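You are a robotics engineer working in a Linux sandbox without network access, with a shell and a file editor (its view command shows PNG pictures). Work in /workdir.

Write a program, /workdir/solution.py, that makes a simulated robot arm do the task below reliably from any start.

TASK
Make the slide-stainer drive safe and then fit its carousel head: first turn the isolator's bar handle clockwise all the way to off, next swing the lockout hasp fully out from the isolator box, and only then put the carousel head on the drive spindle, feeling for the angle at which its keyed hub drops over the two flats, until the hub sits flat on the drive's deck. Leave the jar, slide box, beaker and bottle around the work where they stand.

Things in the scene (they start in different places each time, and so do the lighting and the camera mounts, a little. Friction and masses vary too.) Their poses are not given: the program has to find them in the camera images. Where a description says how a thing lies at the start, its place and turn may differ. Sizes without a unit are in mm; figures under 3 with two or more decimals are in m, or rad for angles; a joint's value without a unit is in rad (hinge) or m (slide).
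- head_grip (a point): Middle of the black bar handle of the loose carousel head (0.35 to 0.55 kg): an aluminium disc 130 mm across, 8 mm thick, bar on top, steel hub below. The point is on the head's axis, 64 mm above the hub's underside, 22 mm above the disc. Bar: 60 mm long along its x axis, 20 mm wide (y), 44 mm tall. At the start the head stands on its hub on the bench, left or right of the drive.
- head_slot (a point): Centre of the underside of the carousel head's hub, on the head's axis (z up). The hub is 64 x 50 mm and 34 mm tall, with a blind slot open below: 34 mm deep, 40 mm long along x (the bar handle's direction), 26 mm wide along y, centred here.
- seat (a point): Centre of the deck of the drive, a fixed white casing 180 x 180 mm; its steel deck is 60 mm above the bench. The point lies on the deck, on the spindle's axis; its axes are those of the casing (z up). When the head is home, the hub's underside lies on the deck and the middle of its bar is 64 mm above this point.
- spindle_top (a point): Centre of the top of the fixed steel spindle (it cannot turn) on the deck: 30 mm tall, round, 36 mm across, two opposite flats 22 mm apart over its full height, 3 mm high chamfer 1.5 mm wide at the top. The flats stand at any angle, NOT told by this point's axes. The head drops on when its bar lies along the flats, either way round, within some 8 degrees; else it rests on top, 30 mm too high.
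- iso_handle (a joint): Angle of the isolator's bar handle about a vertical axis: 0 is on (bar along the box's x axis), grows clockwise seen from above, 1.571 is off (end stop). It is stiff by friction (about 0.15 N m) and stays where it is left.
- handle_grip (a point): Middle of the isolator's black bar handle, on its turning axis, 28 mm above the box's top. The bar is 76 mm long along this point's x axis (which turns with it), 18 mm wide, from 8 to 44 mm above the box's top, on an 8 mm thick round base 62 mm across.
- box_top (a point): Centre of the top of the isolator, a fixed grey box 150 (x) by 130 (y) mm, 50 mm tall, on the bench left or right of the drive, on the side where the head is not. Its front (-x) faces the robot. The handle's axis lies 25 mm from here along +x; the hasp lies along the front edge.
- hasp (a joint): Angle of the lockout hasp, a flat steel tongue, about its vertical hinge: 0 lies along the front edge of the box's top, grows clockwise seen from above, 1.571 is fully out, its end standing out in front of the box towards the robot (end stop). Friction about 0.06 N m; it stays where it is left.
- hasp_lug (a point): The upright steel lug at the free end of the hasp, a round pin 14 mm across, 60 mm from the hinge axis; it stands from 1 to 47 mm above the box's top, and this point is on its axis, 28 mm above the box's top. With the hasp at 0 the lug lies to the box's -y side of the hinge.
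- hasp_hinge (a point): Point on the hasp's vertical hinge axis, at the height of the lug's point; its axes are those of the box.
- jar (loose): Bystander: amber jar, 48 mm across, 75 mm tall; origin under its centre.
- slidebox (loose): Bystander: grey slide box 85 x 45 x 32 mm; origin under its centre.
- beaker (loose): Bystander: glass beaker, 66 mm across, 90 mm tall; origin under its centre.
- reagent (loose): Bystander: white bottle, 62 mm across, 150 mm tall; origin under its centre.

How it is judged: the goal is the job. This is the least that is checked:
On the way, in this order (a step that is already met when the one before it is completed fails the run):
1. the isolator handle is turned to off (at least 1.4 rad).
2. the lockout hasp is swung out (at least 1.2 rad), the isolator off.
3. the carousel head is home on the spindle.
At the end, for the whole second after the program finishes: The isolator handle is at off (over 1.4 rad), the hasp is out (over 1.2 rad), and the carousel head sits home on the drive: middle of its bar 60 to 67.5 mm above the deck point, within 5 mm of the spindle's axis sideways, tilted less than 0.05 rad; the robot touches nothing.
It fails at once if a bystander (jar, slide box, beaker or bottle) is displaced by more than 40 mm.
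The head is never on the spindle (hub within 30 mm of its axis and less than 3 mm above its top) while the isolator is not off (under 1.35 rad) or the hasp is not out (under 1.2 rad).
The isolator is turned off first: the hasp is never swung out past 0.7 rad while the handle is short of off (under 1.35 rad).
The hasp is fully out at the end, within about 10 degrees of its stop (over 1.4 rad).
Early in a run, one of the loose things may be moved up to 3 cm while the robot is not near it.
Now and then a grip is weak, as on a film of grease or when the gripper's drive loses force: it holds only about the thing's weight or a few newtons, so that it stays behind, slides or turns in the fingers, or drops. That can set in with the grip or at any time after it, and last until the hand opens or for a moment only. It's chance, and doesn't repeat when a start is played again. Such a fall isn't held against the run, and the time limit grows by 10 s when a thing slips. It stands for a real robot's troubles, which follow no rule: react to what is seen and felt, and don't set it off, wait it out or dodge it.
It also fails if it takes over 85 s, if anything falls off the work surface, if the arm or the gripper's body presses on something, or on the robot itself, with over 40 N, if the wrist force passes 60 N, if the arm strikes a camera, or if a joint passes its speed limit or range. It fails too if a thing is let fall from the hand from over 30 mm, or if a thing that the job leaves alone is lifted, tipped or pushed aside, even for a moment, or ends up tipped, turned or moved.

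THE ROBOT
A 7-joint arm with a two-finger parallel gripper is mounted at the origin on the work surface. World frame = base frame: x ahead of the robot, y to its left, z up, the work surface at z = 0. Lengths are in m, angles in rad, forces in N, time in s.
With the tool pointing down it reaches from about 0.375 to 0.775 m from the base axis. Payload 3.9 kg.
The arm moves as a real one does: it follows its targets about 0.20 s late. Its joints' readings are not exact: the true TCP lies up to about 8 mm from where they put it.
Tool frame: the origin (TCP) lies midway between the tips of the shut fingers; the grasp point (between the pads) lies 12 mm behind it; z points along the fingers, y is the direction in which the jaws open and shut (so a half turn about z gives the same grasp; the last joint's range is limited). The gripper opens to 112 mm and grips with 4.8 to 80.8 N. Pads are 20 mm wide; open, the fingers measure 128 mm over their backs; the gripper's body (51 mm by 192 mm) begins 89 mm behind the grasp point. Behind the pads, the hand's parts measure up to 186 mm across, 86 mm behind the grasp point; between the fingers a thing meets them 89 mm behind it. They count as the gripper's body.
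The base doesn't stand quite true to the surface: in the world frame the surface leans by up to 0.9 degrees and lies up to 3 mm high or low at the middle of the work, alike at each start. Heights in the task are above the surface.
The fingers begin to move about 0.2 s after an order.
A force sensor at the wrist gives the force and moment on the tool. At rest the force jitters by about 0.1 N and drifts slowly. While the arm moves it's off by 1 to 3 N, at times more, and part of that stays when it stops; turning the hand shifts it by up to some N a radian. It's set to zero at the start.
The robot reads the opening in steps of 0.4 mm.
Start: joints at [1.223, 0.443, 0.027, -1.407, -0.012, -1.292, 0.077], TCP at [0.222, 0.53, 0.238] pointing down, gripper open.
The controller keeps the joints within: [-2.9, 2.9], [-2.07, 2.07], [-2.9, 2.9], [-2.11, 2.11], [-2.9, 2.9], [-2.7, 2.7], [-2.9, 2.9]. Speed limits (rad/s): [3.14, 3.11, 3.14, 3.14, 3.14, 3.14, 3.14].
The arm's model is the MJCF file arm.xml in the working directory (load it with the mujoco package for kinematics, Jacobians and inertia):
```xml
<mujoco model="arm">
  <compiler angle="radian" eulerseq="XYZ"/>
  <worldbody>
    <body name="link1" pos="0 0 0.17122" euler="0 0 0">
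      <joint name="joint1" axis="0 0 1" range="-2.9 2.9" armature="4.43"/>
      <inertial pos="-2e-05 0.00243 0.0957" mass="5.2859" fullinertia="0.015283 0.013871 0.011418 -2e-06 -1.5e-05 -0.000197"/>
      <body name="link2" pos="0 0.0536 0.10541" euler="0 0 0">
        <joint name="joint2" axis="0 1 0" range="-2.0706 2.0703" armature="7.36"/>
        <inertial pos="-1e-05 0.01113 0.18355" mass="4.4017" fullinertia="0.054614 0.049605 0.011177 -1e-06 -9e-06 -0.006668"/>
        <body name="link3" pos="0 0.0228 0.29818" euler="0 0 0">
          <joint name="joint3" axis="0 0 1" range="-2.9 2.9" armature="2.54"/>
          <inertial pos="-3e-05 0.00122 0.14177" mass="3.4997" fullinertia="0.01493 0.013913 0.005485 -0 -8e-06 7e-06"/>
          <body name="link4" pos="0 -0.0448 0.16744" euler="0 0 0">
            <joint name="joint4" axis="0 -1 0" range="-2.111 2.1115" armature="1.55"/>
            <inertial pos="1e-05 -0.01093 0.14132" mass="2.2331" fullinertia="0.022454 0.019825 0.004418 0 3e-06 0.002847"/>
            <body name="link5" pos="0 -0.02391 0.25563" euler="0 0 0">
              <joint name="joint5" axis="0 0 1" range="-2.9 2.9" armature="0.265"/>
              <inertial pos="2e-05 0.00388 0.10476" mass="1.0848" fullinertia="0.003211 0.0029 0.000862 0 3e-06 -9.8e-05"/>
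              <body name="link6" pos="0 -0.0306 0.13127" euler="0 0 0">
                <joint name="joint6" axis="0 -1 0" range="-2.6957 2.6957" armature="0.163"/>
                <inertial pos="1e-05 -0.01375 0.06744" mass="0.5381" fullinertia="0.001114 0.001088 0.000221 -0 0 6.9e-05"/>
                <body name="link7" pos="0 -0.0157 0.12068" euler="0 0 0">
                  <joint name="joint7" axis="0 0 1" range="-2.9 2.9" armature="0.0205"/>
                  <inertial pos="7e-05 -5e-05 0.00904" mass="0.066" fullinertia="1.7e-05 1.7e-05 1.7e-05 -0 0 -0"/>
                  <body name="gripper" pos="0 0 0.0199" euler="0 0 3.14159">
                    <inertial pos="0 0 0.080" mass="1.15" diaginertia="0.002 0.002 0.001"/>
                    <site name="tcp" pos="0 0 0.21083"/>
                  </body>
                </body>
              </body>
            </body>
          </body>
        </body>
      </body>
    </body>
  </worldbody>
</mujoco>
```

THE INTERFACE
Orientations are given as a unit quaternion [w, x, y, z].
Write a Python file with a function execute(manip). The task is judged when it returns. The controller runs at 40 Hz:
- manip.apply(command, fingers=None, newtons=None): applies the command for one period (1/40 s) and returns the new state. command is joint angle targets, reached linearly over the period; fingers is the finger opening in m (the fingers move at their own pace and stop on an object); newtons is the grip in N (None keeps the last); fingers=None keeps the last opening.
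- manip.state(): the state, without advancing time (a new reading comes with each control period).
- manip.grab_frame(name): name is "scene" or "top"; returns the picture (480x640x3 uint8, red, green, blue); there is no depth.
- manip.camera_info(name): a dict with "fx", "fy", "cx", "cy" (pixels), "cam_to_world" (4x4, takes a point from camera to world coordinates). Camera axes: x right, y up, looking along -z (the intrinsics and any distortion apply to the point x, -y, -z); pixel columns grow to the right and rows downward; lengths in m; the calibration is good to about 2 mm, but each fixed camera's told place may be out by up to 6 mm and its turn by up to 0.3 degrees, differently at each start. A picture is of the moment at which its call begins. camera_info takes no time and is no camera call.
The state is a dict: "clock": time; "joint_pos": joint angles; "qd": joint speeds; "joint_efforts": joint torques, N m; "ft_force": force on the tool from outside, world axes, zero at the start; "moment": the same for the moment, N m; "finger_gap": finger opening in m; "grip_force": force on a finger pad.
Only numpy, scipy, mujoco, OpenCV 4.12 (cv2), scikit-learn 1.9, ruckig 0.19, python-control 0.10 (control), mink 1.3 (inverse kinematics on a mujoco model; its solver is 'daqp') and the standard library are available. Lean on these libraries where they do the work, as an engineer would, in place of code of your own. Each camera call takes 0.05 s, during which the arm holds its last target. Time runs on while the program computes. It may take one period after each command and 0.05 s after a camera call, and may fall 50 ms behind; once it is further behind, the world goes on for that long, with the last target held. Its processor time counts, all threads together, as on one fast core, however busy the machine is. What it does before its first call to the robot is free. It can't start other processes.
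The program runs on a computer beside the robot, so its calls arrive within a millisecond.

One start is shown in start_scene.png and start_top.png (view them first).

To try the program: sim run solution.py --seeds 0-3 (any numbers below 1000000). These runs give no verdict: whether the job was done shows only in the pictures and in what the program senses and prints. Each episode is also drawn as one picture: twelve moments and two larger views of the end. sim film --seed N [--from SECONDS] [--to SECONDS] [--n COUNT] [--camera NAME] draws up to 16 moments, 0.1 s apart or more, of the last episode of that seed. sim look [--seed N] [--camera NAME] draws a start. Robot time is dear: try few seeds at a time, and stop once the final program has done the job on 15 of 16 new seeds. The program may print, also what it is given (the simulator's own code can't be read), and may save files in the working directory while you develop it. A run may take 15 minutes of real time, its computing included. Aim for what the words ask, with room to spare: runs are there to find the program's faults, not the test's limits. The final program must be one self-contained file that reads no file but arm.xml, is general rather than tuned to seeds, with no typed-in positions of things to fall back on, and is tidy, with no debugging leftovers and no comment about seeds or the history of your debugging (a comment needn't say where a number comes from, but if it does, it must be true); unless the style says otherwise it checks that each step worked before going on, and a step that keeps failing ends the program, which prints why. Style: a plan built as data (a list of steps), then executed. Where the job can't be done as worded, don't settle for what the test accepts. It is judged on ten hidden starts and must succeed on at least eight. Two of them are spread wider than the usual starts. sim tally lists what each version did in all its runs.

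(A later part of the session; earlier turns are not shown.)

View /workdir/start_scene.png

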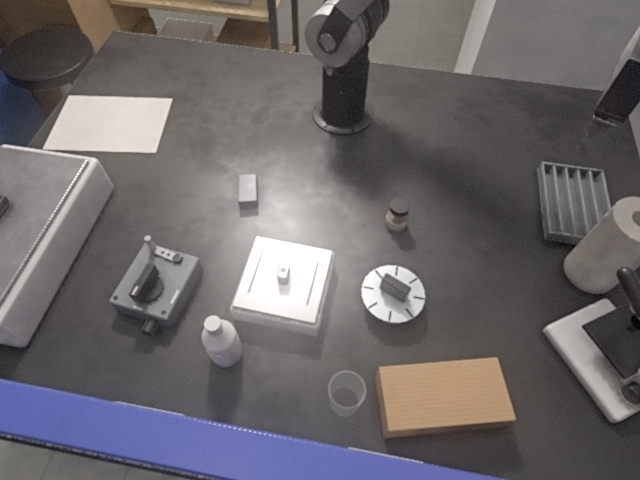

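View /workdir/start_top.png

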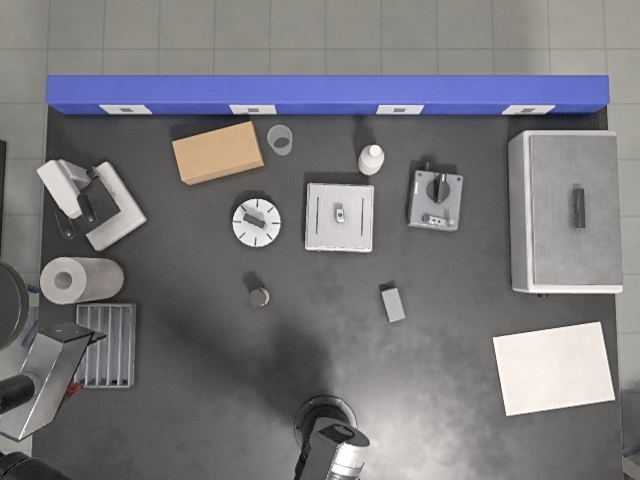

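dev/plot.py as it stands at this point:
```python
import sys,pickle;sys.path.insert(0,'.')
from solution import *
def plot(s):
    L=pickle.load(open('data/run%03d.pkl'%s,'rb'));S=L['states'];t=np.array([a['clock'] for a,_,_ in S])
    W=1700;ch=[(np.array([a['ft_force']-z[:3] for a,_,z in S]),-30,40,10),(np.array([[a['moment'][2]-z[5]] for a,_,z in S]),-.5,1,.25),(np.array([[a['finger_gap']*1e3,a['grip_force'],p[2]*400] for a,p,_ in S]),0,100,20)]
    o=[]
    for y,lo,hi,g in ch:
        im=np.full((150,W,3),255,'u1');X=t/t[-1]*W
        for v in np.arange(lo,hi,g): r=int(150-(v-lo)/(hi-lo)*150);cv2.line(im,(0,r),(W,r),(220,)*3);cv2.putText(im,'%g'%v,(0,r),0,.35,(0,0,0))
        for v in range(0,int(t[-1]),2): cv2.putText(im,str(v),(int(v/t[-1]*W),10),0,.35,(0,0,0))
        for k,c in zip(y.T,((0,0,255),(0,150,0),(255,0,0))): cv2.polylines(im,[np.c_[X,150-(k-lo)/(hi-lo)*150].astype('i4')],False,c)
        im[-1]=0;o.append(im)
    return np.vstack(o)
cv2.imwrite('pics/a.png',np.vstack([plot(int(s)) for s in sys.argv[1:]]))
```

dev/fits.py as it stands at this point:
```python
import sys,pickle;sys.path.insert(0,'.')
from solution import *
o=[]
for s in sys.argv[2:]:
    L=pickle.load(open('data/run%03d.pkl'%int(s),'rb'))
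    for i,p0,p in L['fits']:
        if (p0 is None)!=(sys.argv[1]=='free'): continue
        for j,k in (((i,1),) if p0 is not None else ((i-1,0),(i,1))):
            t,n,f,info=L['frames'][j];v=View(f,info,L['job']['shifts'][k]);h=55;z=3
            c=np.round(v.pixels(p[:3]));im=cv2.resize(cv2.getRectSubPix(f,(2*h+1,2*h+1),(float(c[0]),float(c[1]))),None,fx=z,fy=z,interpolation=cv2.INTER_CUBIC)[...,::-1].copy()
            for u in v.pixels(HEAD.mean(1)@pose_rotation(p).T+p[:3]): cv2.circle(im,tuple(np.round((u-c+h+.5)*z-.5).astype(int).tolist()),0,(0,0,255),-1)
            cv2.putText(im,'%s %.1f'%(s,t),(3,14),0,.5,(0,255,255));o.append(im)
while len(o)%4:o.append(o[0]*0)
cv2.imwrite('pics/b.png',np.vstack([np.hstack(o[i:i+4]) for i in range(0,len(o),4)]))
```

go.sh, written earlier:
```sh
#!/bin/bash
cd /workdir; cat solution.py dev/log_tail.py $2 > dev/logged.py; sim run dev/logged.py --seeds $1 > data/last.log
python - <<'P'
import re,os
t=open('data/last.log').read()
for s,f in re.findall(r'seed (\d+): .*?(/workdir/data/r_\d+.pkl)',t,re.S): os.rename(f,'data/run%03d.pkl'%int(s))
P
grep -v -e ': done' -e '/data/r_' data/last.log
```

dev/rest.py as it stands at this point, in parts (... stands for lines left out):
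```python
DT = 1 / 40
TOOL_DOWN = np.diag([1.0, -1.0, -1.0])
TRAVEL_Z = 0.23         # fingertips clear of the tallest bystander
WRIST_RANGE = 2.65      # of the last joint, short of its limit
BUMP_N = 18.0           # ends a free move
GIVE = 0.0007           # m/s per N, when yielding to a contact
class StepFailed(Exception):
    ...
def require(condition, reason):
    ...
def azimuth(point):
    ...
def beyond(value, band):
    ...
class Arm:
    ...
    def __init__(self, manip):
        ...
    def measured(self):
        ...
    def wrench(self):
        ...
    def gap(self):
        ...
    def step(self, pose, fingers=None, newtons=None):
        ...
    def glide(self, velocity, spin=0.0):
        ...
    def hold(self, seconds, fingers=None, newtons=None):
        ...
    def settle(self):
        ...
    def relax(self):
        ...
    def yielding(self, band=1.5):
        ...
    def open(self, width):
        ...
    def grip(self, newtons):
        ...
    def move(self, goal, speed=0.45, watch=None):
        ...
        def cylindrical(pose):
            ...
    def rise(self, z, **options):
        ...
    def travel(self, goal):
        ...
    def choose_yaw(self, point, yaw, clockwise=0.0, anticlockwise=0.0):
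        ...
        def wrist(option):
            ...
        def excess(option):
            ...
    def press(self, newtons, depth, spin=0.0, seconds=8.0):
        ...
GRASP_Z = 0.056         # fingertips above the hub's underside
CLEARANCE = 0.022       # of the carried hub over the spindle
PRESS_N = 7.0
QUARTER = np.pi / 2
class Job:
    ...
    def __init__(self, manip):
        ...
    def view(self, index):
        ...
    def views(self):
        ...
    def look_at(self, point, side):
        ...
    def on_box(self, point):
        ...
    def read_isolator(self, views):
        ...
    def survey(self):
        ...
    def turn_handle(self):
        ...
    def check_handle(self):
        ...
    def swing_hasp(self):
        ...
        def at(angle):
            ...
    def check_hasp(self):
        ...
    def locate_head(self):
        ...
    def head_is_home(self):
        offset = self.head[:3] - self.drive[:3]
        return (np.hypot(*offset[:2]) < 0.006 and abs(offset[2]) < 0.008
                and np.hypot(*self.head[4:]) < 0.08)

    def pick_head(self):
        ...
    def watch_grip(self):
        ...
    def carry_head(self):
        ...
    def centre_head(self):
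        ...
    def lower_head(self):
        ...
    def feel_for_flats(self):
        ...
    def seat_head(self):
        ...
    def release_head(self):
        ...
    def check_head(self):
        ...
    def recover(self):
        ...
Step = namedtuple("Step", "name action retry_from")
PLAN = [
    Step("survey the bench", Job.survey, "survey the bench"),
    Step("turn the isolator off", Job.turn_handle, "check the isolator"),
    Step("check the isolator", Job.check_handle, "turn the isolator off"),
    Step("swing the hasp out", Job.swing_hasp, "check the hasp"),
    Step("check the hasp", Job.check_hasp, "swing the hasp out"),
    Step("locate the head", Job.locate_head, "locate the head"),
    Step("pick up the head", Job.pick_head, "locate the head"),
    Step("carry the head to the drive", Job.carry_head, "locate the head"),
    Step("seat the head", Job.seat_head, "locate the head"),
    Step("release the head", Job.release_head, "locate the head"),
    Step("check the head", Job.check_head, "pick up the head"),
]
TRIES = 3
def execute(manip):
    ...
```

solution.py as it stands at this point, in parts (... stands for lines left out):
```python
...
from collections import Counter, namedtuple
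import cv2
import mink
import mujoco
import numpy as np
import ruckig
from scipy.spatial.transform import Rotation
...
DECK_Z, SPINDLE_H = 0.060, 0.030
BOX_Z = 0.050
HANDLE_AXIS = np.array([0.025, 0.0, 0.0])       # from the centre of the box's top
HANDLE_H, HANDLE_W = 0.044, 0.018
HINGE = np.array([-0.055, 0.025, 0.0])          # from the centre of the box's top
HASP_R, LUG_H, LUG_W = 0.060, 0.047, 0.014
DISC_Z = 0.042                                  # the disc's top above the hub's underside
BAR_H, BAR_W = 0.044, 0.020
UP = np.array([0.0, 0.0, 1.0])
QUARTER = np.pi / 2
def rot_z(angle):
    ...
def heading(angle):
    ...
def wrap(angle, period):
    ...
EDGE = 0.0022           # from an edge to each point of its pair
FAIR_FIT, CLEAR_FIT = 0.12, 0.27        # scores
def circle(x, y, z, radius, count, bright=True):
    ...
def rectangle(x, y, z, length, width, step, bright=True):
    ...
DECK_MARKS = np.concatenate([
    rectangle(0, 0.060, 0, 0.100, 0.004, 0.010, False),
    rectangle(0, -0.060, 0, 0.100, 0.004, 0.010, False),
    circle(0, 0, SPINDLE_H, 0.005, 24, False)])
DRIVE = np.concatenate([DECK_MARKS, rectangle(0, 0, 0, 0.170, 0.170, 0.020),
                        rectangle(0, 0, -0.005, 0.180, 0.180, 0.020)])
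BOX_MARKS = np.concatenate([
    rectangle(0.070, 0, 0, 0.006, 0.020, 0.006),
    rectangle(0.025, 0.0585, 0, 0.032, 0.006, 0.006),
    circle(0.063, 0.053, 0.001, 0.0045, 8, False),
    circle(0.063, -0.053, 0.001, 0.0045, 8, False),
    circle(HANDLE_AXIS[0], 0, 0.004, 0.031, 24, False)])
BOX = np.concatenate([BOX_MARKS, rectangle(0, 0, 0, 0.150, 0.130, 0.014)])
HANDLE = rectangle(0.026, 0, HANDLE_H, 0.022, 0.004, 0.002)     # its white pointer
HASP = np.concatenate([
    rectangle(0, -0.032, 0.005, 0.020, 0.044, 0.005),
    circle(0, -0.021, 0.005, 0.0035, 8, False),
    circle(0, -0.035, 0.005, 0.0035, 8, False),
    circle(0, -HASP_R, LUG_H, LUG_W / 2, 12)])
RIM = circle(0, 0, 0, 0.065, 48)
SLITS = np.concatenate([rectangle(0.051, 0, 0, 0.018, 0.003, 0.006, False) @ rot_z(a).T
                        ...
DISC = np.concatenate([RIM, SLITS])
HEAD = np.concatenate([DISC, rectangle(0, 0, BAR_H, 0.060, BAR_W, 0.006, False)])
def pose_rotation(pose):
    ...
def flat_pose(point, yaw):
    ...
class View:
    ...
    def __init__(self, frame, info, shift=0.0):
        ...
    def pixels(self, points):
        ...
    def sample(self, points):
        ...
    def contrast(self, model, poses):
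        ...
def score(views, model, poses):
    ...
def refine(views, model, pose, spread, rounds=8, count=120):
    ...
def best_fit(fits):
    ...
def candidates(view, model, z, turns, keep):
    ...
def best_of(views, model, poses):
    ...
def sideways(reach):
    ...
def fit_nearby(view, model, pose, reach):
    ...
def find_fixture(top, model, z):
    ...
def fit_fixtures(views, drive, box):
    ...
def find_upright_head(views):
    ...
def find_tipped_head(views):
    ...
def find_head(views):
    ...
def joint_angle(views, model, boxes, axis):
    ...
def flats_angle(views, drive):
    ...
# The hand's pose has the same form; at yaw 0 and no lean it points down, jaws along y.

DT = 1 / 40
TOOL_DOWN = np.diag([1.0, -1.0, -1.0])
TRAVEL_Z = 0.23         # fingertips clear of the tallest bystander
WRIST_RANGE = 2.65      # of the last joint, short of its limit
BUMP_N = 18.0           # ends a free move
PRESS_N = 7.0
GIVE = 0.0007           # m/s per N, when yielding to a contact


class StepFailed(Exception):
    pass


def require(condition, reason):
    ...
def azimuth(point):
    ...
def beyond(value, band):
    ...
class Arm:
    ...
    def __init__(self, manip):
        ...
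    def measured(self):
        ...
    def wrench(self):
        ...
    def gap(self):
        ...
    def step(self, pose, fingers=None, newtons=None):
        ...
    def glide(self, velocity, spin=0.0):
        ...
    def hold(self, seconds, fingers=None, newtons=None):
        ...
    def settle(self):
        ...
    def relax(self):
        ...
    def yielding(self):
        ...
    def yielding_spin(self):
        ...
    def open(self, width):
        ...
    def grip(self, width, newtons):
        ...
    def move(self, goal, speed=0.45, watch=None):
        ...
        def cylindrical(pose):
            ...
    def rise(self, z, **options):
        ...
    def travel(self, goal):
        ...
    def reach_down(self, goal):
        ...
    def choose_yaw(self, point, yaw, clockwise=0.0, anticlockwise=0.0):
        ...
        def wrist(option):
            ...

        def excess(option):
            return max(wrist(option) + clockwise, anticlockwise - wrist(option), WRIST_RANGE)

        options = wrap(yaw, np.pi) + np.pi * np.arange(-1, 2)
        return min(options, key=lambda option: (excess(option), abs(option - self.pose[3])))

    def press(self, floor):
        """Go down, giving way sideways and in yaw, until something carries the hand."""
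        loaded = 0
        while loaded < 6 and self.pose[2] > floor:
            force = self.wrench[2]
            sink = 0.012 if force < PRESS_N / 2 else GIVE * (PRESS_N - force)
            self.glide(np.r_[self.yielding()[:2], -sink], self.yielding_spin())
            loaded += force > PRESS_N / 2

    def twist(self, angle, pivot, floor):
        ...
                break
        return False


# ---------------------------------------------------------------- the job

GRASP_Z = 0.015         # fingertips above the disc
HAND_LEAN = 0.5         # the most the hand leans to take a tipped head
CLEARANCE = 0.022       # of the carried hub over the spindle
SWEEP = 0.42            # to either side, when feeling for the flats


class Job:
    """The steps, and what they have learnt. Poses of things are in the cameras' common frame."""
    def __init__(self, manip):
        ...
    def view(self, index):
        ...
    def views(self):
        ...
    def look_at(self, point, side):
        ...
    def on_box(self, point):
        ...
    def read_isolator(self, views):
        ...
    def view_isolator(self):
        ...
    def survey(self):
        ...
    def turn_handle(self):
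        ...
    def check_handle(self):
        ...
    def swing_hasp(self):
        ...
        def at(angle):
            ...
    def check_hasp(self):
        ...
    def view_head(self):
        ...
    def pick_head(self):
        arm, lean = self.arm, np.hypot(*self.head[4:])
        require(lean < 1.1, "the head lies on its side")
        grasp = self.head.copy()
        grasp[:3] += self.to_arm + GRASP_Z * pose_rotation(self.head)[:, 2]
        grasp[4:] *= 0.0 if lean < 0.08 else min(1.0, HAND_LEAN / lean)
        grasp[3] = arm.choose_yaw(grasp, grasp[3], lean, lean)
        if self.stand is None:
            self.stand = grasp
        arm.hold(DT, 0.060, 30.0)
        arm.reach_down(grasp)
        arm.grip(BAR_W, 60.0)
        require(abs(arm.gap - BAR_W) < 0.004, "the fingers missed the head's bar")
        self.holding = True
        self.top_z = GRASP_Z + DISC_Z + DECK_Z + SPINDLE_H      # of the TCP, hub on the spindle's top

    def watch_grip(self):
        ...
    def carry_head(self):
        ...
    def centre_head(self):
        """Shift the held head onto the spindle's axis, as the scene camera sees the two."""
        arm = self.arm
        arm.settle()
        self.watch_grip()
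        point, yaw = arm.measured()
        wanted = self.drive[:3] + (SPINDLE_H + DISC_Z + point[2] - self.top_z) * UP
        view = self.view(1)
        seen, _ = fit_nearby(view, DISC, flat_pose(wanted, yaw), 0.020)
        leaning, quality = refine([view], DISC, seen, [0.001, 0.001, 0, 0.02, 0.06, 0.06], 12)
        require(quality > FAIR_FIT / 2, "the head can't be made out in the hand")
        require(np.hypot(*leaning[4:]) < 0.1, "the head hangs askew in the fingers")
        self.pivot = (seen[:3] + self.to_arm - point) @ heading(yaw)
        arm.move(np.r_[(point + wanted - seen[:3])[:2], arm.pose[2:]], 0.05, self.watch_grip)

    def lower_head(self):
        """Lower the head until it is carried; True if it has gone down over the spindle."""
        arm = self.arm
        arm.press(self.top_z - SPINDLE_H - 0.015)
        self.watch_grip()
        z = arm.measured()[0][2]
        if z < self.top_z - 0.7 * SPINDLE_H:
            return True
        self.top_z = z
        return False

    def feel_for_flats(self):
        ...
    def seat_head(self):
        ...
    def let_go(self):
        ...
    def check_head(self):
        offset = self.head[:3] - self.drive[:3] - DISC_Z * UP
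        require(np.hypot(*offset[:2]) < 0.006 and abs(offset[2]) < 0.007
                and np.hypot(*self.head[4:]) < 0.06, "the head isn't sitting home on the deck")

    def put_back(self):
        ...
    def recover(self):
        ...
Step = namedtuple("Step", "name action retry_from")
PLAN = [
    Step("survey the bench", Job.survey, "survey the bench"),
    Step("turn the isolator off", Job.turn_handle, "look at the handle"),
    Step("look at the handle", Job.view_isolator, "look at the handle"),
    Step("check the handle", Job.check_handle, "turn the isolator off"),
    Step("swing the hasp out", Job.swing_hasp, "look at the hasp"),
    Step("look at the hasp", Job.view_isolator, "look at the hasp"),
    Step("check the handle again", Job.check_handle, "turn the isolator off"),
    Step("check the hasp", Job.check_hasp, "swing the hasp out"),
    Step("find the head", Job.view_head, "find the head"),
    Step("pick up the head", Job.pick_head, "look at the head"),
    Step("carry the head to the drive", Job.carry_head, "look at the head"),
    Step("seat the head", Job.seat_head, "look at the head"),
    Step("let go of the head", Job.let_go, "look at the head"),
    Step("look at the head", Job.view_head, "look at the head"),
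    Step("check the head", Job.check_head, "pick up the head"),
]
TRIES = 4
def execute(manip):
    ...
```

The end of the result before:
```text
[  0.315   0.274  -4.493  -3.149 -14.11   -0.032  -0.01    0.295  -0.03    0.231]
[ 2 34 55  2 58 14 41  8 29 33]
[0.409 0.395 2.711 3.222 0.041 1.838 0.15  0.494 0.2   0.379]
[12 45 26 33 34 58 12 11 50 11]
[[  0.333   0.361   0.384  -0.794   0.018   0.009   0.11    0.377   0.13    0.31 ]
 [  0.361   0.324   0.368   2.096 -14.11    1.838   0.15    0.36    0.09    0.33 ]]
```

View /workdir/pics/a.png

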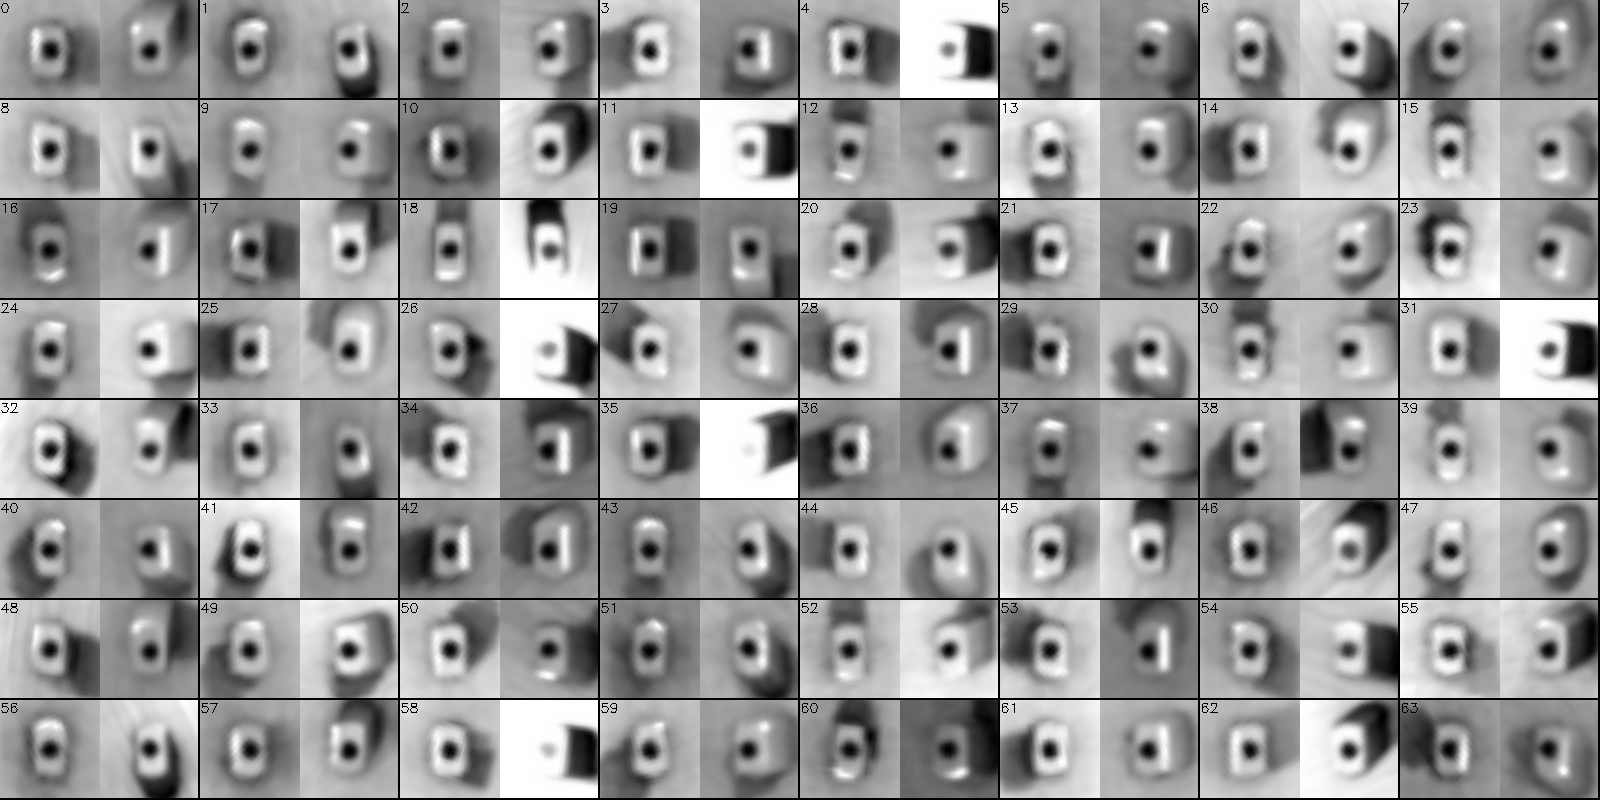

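```bash
cd /workdir; python - <<'E'
s=open('solution.py').read()
def rep(a,b):
    global s
    assert s.count(a)==1,a
    s=s.replace(a,b)
rep('''        loaded = 0
        while loaded < 6 and self.pose[2] > floor:
''','''        loaded = []
        while self.pose[2] > floor and (len(loaded) < 8 or loaded[-8] - loaded[-1] > 0.0005):
''')
rep("            loaded += force > PRESS_N / 2\n","            loaded = loaded + [self.measured()[0][2]] if force > PRESS_N / 2 else []\n")
rep("0.7 * SPINDLE_H","0.55 * SPINDLE_H")
open('solution.py','w').write(s)
E
for e in 0.33 1.0; do cat > dev/inj$e.py <<E
_fa=flats_angle
def flats_angle(v,d): return _fa(v,d)+$e
E
done
dev/go.sh 35,58; dev/go.sh 5 dev/inj0.33.py;  dev/go.sh 33 dev/inj1.0.py; python dev/plot.py 35 5 33;  python dev/fits.py hand 35 58 5 33
```

View /workdir/pics/a.png

View /workdir/pics/b.png

```text
seed 35: ran (54.17 s, 1.42 s of it while the program computed)
  peaks (forces smoothed over 0.04 s; joint_speed as a share of its limit): {'wrist_N': 18.86, 'joint_speed': 0.62}
  printed:
          .read_isolator 0.0 handle 0.11 hasp 0.13 to_arm [0. 0. 0.]
          .read_isolator 13.8 handle 1.59 hasp 0.13 to_arm [4.313 7.834 0.   ]
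          .read_isolator 24.9 handle 1.59 hasp 1.57 to_arm [4.313 7.834 0.   ]
          .head [0.64  0.244 0.042 1.017 0.018 0.011] 0.39 rel [209.069 314.137 -59.66 ] dyaw -0.47
          .inhand [ 1.081 -1.053  0.    -0.011  0.     0.   ] 0.13
          .lean [0.029 0.023] 0.14
          .lower_head 40.5 z-nom -3.0 top 30.0 W [-6.075  5.142 20.767  0.81   1.29  -0.027]
          .head [ 0.432 -0.07   0.099  1.47  -0.029  0.053] 0.20 rel [ 1.05  -0.392 -3.458] dyaw -0.01
     43.3 s  check the head: the head isn't sitting home on the deck
     49.5 s  carry the head to the drive: the head slipped out of the fingers
          .head [ 0.432 -0.07   0.099  1.457 -0.025  0.049] 0.20 rel [ 1.273 -0.231 -3.455] dyaw -0.03
    The isolator is off, the hasp is out and the head is home.
seed 58: ran (45.46 s, 1.11 s of it while the program computed)
  peaks (forces smoothed over 0.04 s; joint_speed as a share of its limit): {'wrist_N': 18.48, 'joint_speed': 0.62}
  printed:
          .read_isolator 0.0 handle 0.15 hasp 0.08 to_arm [0. 0. 0.]
          .read_isolator 13.7 handle 1.59 hasp 0.08 to_arm [4.851 7.233 0.   ]
          .read_isolator 24.9 handle 1.59 hasp 1.57 to_arm [4.851 7.233 0.   ]
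          .head [0.433 0.239 0.038 0.085 0.014 0.033] 0.34 rel [ -6.458 242.819 -63.76 ] dyaw 1.36
          .inhand [-0.572  6.039  0.    -0.022  0.     0.   ] 0.21
          .lean [-0.013  0.007] 0.21
          .lower_head 40.5 z-nom -3.6 top 30.0 W [-5.28  -2.543 19.352 -0.051  1.118  0.083]
          .head [ 0.441 -0.004  0.1    1.868 -0.013  0.018] 0.26 rel [ 1.266 -0.597 -1.941] dyaw 0.00
    The isolator is off, the hasp is out and the head is home.
seed 35 drawn, picture: /workdir/pics/film_76_35.png
seed 58 drawn, picture: /workdir/pics/film_76_58.png
2 run
seed 5: ran (72.3 s, 0.68 s of it while the program computed)
  peaks (forces smoothed over 0.04 s; joint_speed as a share of its limit): {'wrist_N': 25.42, 'joint_speed': 0.62}
  printed:
          .read_isolator 0.0 handle 0.08 hasp 0.14 to_arm [0. 0. 0.]
          .read_isolator 13.2 handle 1.58 hasp 0.14 to_arm [3.719 6.016 0.   ]
          .read_isolator 24.2 handle 1.58 hasp 1.59 to_arm [3.719 6.016 0.   ]
          .head [0.362 0.463 0.042 1.827 0.028 0.018] 0.29 rel [-153.053  328.855  -60.402] dyaw -0.16
          .inhand [ 4.021  4.575 -0.    -0.006  0.     0.   ] 0.22
          .lean [ 0.025 -0.003] 0.22
          .lower_head 37.3 z-nom 30.5 top 30.5 W [-2.096 -1.197 12.551 -0.08   0.478  0.019]
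          .inhand [-1.07  -1.173 -0.    -0.003  0.     0.   ] 0.22
          .lean [0.026 0.016] 0.22
          .lower_head 39.4 z-nom 30.0 top 30.0 W [-1.017 -0.331 16.272 -0.114  0.47  -0.019]
          .feel_for_flats 44.1 yaw-flats -0.15
          .inhand [-2.905 -5.011  0.    -0.002  0.     0.   ] 0.25
          .lean [0.011 0.039] 0.25
          .lower_head 47.9 z-nom 31.2 top 31.2 W [-3.078  0.602 19.565 -0.119  0.839 -0.045]
          .feel_for_flats 52.6 yaw-flats 1.22
          .inhand [-0.932  3.371  0.    -0.     0.     0.   ] 0.26
          .lean [0.032 0.034] 0.28
          .lower_head 55.6 z-nom 31.1 top 31.1 W [-2.636 -0.685 19.237 -0.269  0.818  0.001]
          .feel_for_flats 60.2 yaw-flats 0.37
          .inhand [6.33  1.685 0.    0.003 0.    0.   ] 0.20
          .lean [ 0.016 -0.021] 0.20
          .lower_head 63.7 z-nom 30.5 top 30.5 W [-2.478 -1.114 17.355 -0.173  0.763  0.023]
          .lower_head 67.9 z-nom 1.2 top 30.5 W [-1.878 -0.112 14.186  0.123  0.276  0.018]
          .feel_for_flats 67.9 yaw-flats -0.45
          .head [0.516 0.135 0.101 1.537 0.01  0.018] 0.33 rel [ 0.519  0.544 -1.311] dyaw -0.45
    The isolator is off, the hasp is out and the head is home.
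seed 5 drawn, picture: /workdir/pics/film_77_5.png
1 run
seed 33: ran (70.19 s, 0.52 s of it while the program computed)
  peaks (forces smoothed over 0.04 s; joint_speed as a share of its limit): {'wrist_N': 27.02, 'joint_speed': 0.53}
  printed:
          .read_isolator 0.0 handle 0.00 hasp 0.13 to_arm [0. 0. 0.]
          .read_isolator 12.2 handle 1.60 hasp 0.13 to_arm [-2.456  6.258  0.   ]
          .read_isolator 24.4 handle 1.60 hasp 1.56 to_arm [-2.456  6.258  0.   ]
          .head [ 0.42  -0.252  0.04   0.647 -0.005 -0.001] 0.38 rel [  -6.166 -235.951  -61.541] dyaw -0.32
          .inhand [-1.719  5.381  0.    -0.014  0.     0.   ] 0.26
          .lean [ 0.033 -0.011] 0.28
          .lower_head 37.2 z-nom 28.8 top 28.8 W [-3.943  0.727 19.325  0.169  1.054  0.006]
          .inhand [-0.113 -0.183  0.    -0.016  0.     0.   ] 0.23
          .lean [ 0.053 -0.02 ] 0.25
          .lower_head 39.2 z-nom 28.7 top 28.7 W [-4.09   0.853 25.803  0.152  0.973  0.017]
          .feel_for_flats 45.1 yaw-flats -0.42
          .inhand [-1.303 -5.473  0.    -0.02   0.     0.   ] 0.23
          .lean [-0.024  0.012] 0.24
          .lower_head 48.6 z-nom 28.7 top 28.7 W [-4.401 -0.4   19.056  0.017  0.936  0.025]
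          .feel_for_flats 51.9 yaw-flats 1.14
          .inhand [-3.616 -1.074  0.    -0.029  0.     0.   ] 0.26
          .lean [0.008 0.013] 0.26
          .lower_head 54.7 z-nom 29.1 top 29.1 W [-4.038  0.27  21.99   0.106  0.894 -0.001]
          .feel_for_flats 59.3 yaw-flats 0.36
          .inhand [ 3.779  4.789 -0.    -0.015  0.     0.   ] 0.28
          .lean [-0.016 -0.001] 0.28
          .lower_head 65.8 z-nom -1.1 top 29.1 W [-4.54  -2.442 22.494 -0.186  0.979  0.058]
          .head [ 0.427 -0.016  0.102  0.167 -0.006  0.003] 0.34 rel [ 0.375  0.328 -0.138] dyaw -0.80
    The isolator is off, the hasp is out and the head is home.
seed 33 drawn, picture: /workdir/pics/film_78_33.png
1 run
```

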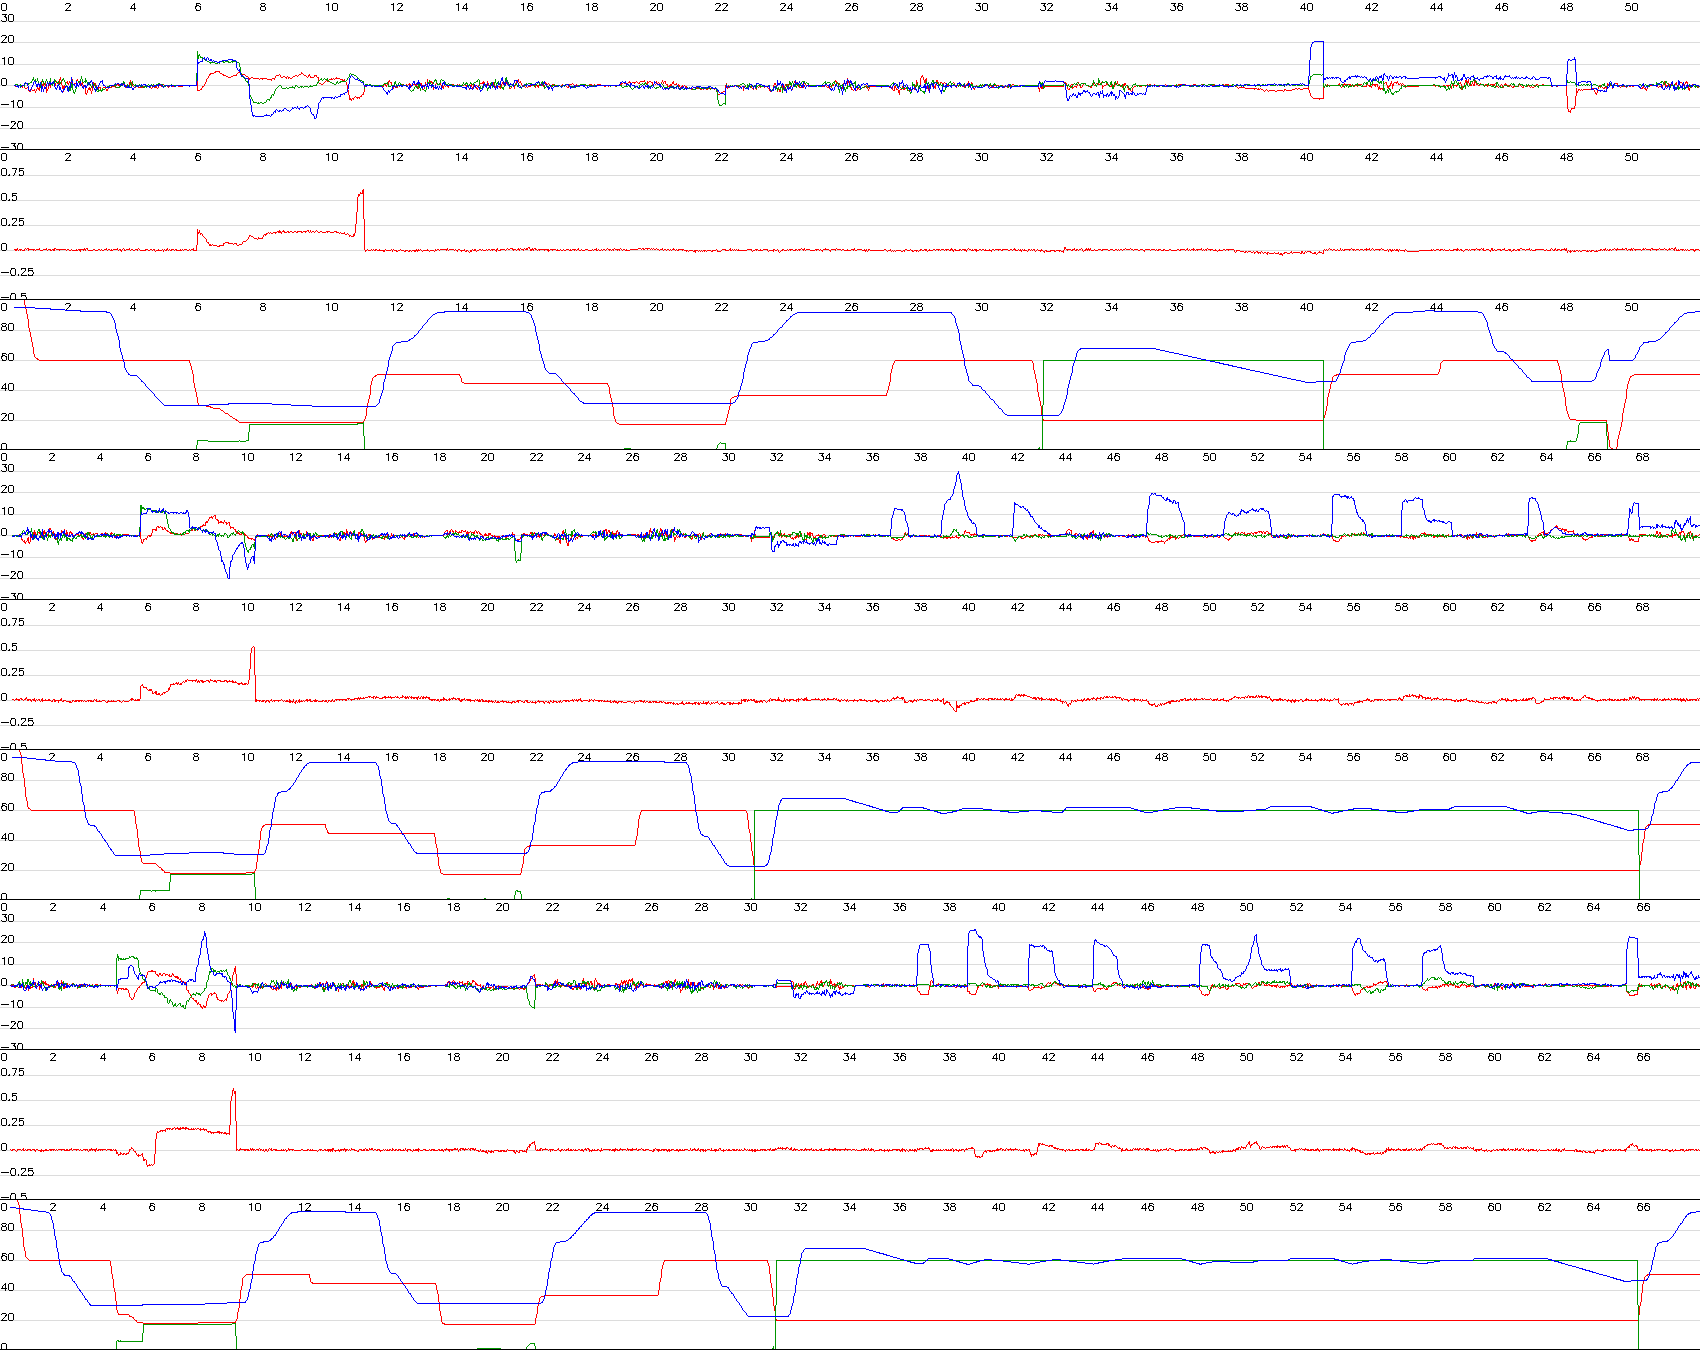

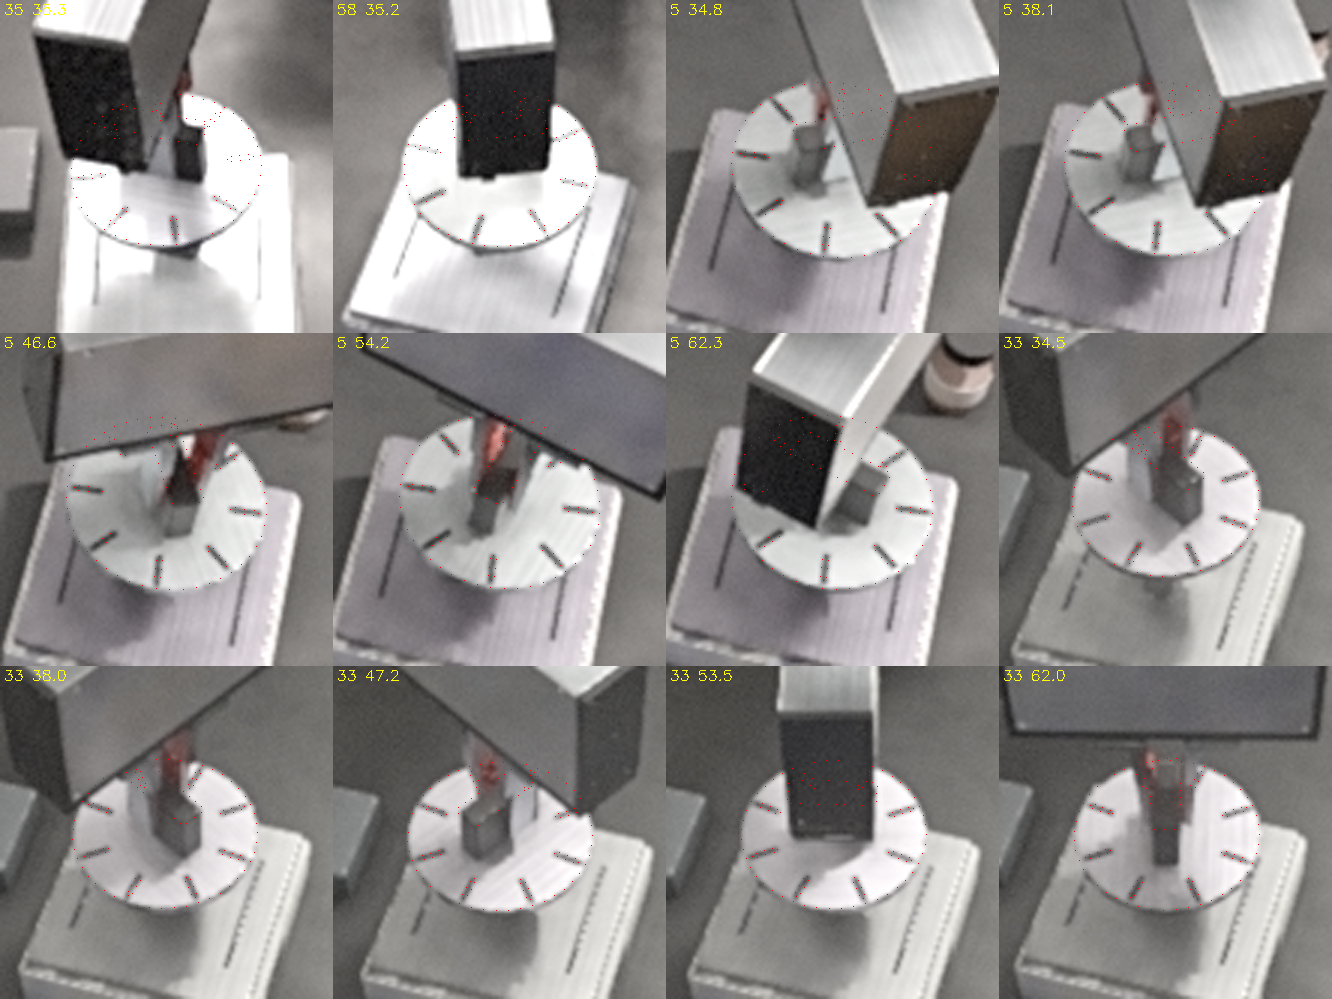

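```bash
cd /workdir; python - <<'E'
s=open('solution.py').read()
def rep(a,b):
    global s
    assert s.count(a)==1,a
    s=s.replace(a,b)
def between(a,b,new):
    global s
    i=s.index(a);j=s.index(b,i);s=s[:i]+new+s[j:]
between("    def press(","\n\n# ----",'''    def bearing_down(self):
        """The velocity that keeps the hand pressed on what is below it and gives way sideways.
        The band of force is wide because the joints stick, which makes a tight loop hunt."""
        force = self.wrench[2]
        rise = -0.011 if force < LIGHT_N else GIVE * max(force - HEAVY_N, 0.0)
        return np.r_[self.yielding()[:2], rise]

    def press(self, floor):
        """Go down until something carries the hand."""
        loaded = 0
        while self.pose[2] > floor and loaded < 12:
            self.glide(self.bearing_down(), self.yielding_spin())
            loaded = loaded + 1 if self.wrench[2] > LIGHT_N else 0

    def twist(self, angle, pivot, floor):
        """Turn by `angle` while pressing down, about an axis `pivot` along the hand's x.

        The turning waits while nothing carries the hand. True if it sinks to `floor`."""
        goal = self.pose[3] + angle
        for _ in range(round((abs(angle) / 0.35 + 2.5) / DT)):
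            carried = self.wrench[2] > LIGHT_N
            spin = self.yielding_spin() + np.sign(angle) * 0.35 * carried
            self.glide(self.bearing_down() - spin * pivot * heading(self.pose[3] + QUARTER), spin)
            if self.measured()[0][2] < floor:
                return True
            if carried and (goal - self.pose[3]) * angle < 0:
                break
        return False
''')
rep("PRESS_N = 7.0\n","LIGHT_N, HEAVY_N = 4.0, 22.0        # the band of force when pressing down\n")
rep("HAND_LEAN = 0.5 ","LEVEL = 0.13            # a lean below this can't be told from none in poor light\nHAND_LEAN = 0.5 ")
rep("lean < 0.08","lean < LEVEL");rep("leaning[4:]) < 0.1,","leaning[4:]) < LEVEL,");rep("self.head[4:]) < 0.06,","self.head[4:]) < LEVEL,")
rep("abs(offset[2]) < 0.007","abs(offset[2]) < 0.008")
rep('''        arm.grip(BAR_W, 60.0)
''','''        arm.grip(BAR_W, 60.0)
        require(arm.state["grip_force"] > 40.0, "the grip on the head is weak")
''')
rep('''        require(arm.state["grip_force"] > 40.0, "the grip on the head is weak")
        require(abs(arm.gap - BAR_W) < 0.004, "the fingers missed the head's bar")
''','''        require(abs(arm.gap - BAR_W) < 0.004, "the fingers missed the head's bar")
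        require(arm.state["grip_force"] > 40.0, "the grip on the head is weak")
''')
open('solution.py','w').write(s)
E
for d in 0.19 0.14; do cat > dev/drop$d.py <<E
_wg=Job.watch_grip;_n=[0]
def _w(s):
    if _n[0]==0 and np.hypot(*(s.arm.measured()[0]-s.drive[:3])[:2])<$d:
        _n[0]=1;s.arm.state=s.manip.apply(s.arm.target.q,0.026)
    elif _n[0] and _n[0]<14:
        _n[0]+=1
        if _n[0]==14: s.arm.state=s.manip.apply(s.arm.target.q,0.0)
    _wg(s)
Job.watch_grip=_w
E
done
dev/go.sh 3 dev/drop0.19.py; dev/go.sh 10 dev/drop0.14.py;  python dev/fits.py free 3 10
```

View /workdir/pics/b.png

```text
seed 3: ran (58.58 s, 0.93 s of it while the program computed)
  peaks (forces smoothed over 0.04 s; joint_speed as a share of its limit): {'wrist_N': 18.01, 'joint_speed': 0.63}
  printed:
          .read_isolator 0.0 handle 0.09 hasp 0.14 to_arm [0. 0. 0.]
          .read_isolator 13.6 handle 1.58 hasp 0.14 to_arm [3.153 7.621 0.   ]
          .read_isolator 24.6 handle 1.58 hasp 1.59 to_arm [3.153 7.621 0.   ]
          .head [ 0.555  0.281  0.043  2.296  0.026 -0.01 ] 0.38 rel [ 38.401 359.336 -59.081] dyaw 0.18
     35.3 s  seat the head: the head slipped out of the fingers
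          .head [ 0.59   0.107  0.05   0.208 -0.663 -0.155] 0.19 rel [ 73.244 185.016 -52.255] dyaw 1.24
     37.9 s  check the head: the head isn't sitting home on the deck
          .inhand [ 0.552  4.277  0.    -0.025  0.     0.   ] 0.26
          .lean [-0.059  0.043] 0.28
          .lower_head 49.4 z-nom 31.7 top 31.7 W [-2.272 -0.726 17.28  -0.096  0.645  0.006]
          .inhand [-1.854 -0.228  0.    -0.021  0.     0.   ] 0.25
          .lean [-0.048  0.07 ] 0.28
          .lower_head 54.2 z-nom 2.7 top 31.7 W [-3.512 -0.676 19.729 -0.074  0.782  0.037]
          .head [ 0.518 -0.078  0.102  2.106  0.004 -0.019] 0.32 rel [1.357 0.236 0.291] dyaw -0.01
    The isolator is off, the hasp is out and the head is home.
seed 3 drawn, picture: /workdir/pics/film_79_3.png
1 run
seed 10: ran (53.89 s, 0.79 s of it while the program computed)
  peaks (forces smoothed over 0.04 s; joint_speed as a share of its limit): {'wrist_N': 28.41, 'joint_speed': 0.39}
  printed:
          .read_isolator 0.0 handle 0.12 hasp 0.02 to_arm [0. 0. 0.]
          .read_isolator 11.8 handle 1.57 hasp 0.01 to_arm [-5.758  4.483  0.   ]
          .read_isolator 23.9 handle 1.57 hasp 1.56 to_arm [-5.758  4.483  0.   ]
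          .head [ 0.522 -0.291  0.038  2.039 -0.018  0.009] 0.37 rel [ -23.366 -320.66   -63.578] dyaw 1.11
     34.2 s  carry the head to the drive: the head slipped out of the fingers
          .head [ 0.537 -0.025  0.101  0.461 -0.002  0.007] 0.34 rel [ -7.962 -54.839  -1.055] dyaw -0.46
     36.8 s  check the head: the head isn't sitting home on the deck
          .inhand [-2.355  3.862 -0.    -0.019  0.     0.   ] 0.22
          .lean [ 0.007 -0.014] 0.22
          .lower_head 49.4 z-nom -0.7 top 30.0 W [-2.454  1.122 15.267 -0.13   0.49  -0.051]
          .head [0.547 0.03  0.101 0.911 0.011 0.017] 0.31 rel [ 1.317  0.156 -0.962] dyaw -0.01
    The isolator is off, the hasp is out and the head is home.
seed 10 drawn, picture: /workdir/pics/film_80_10.png
1 run
```

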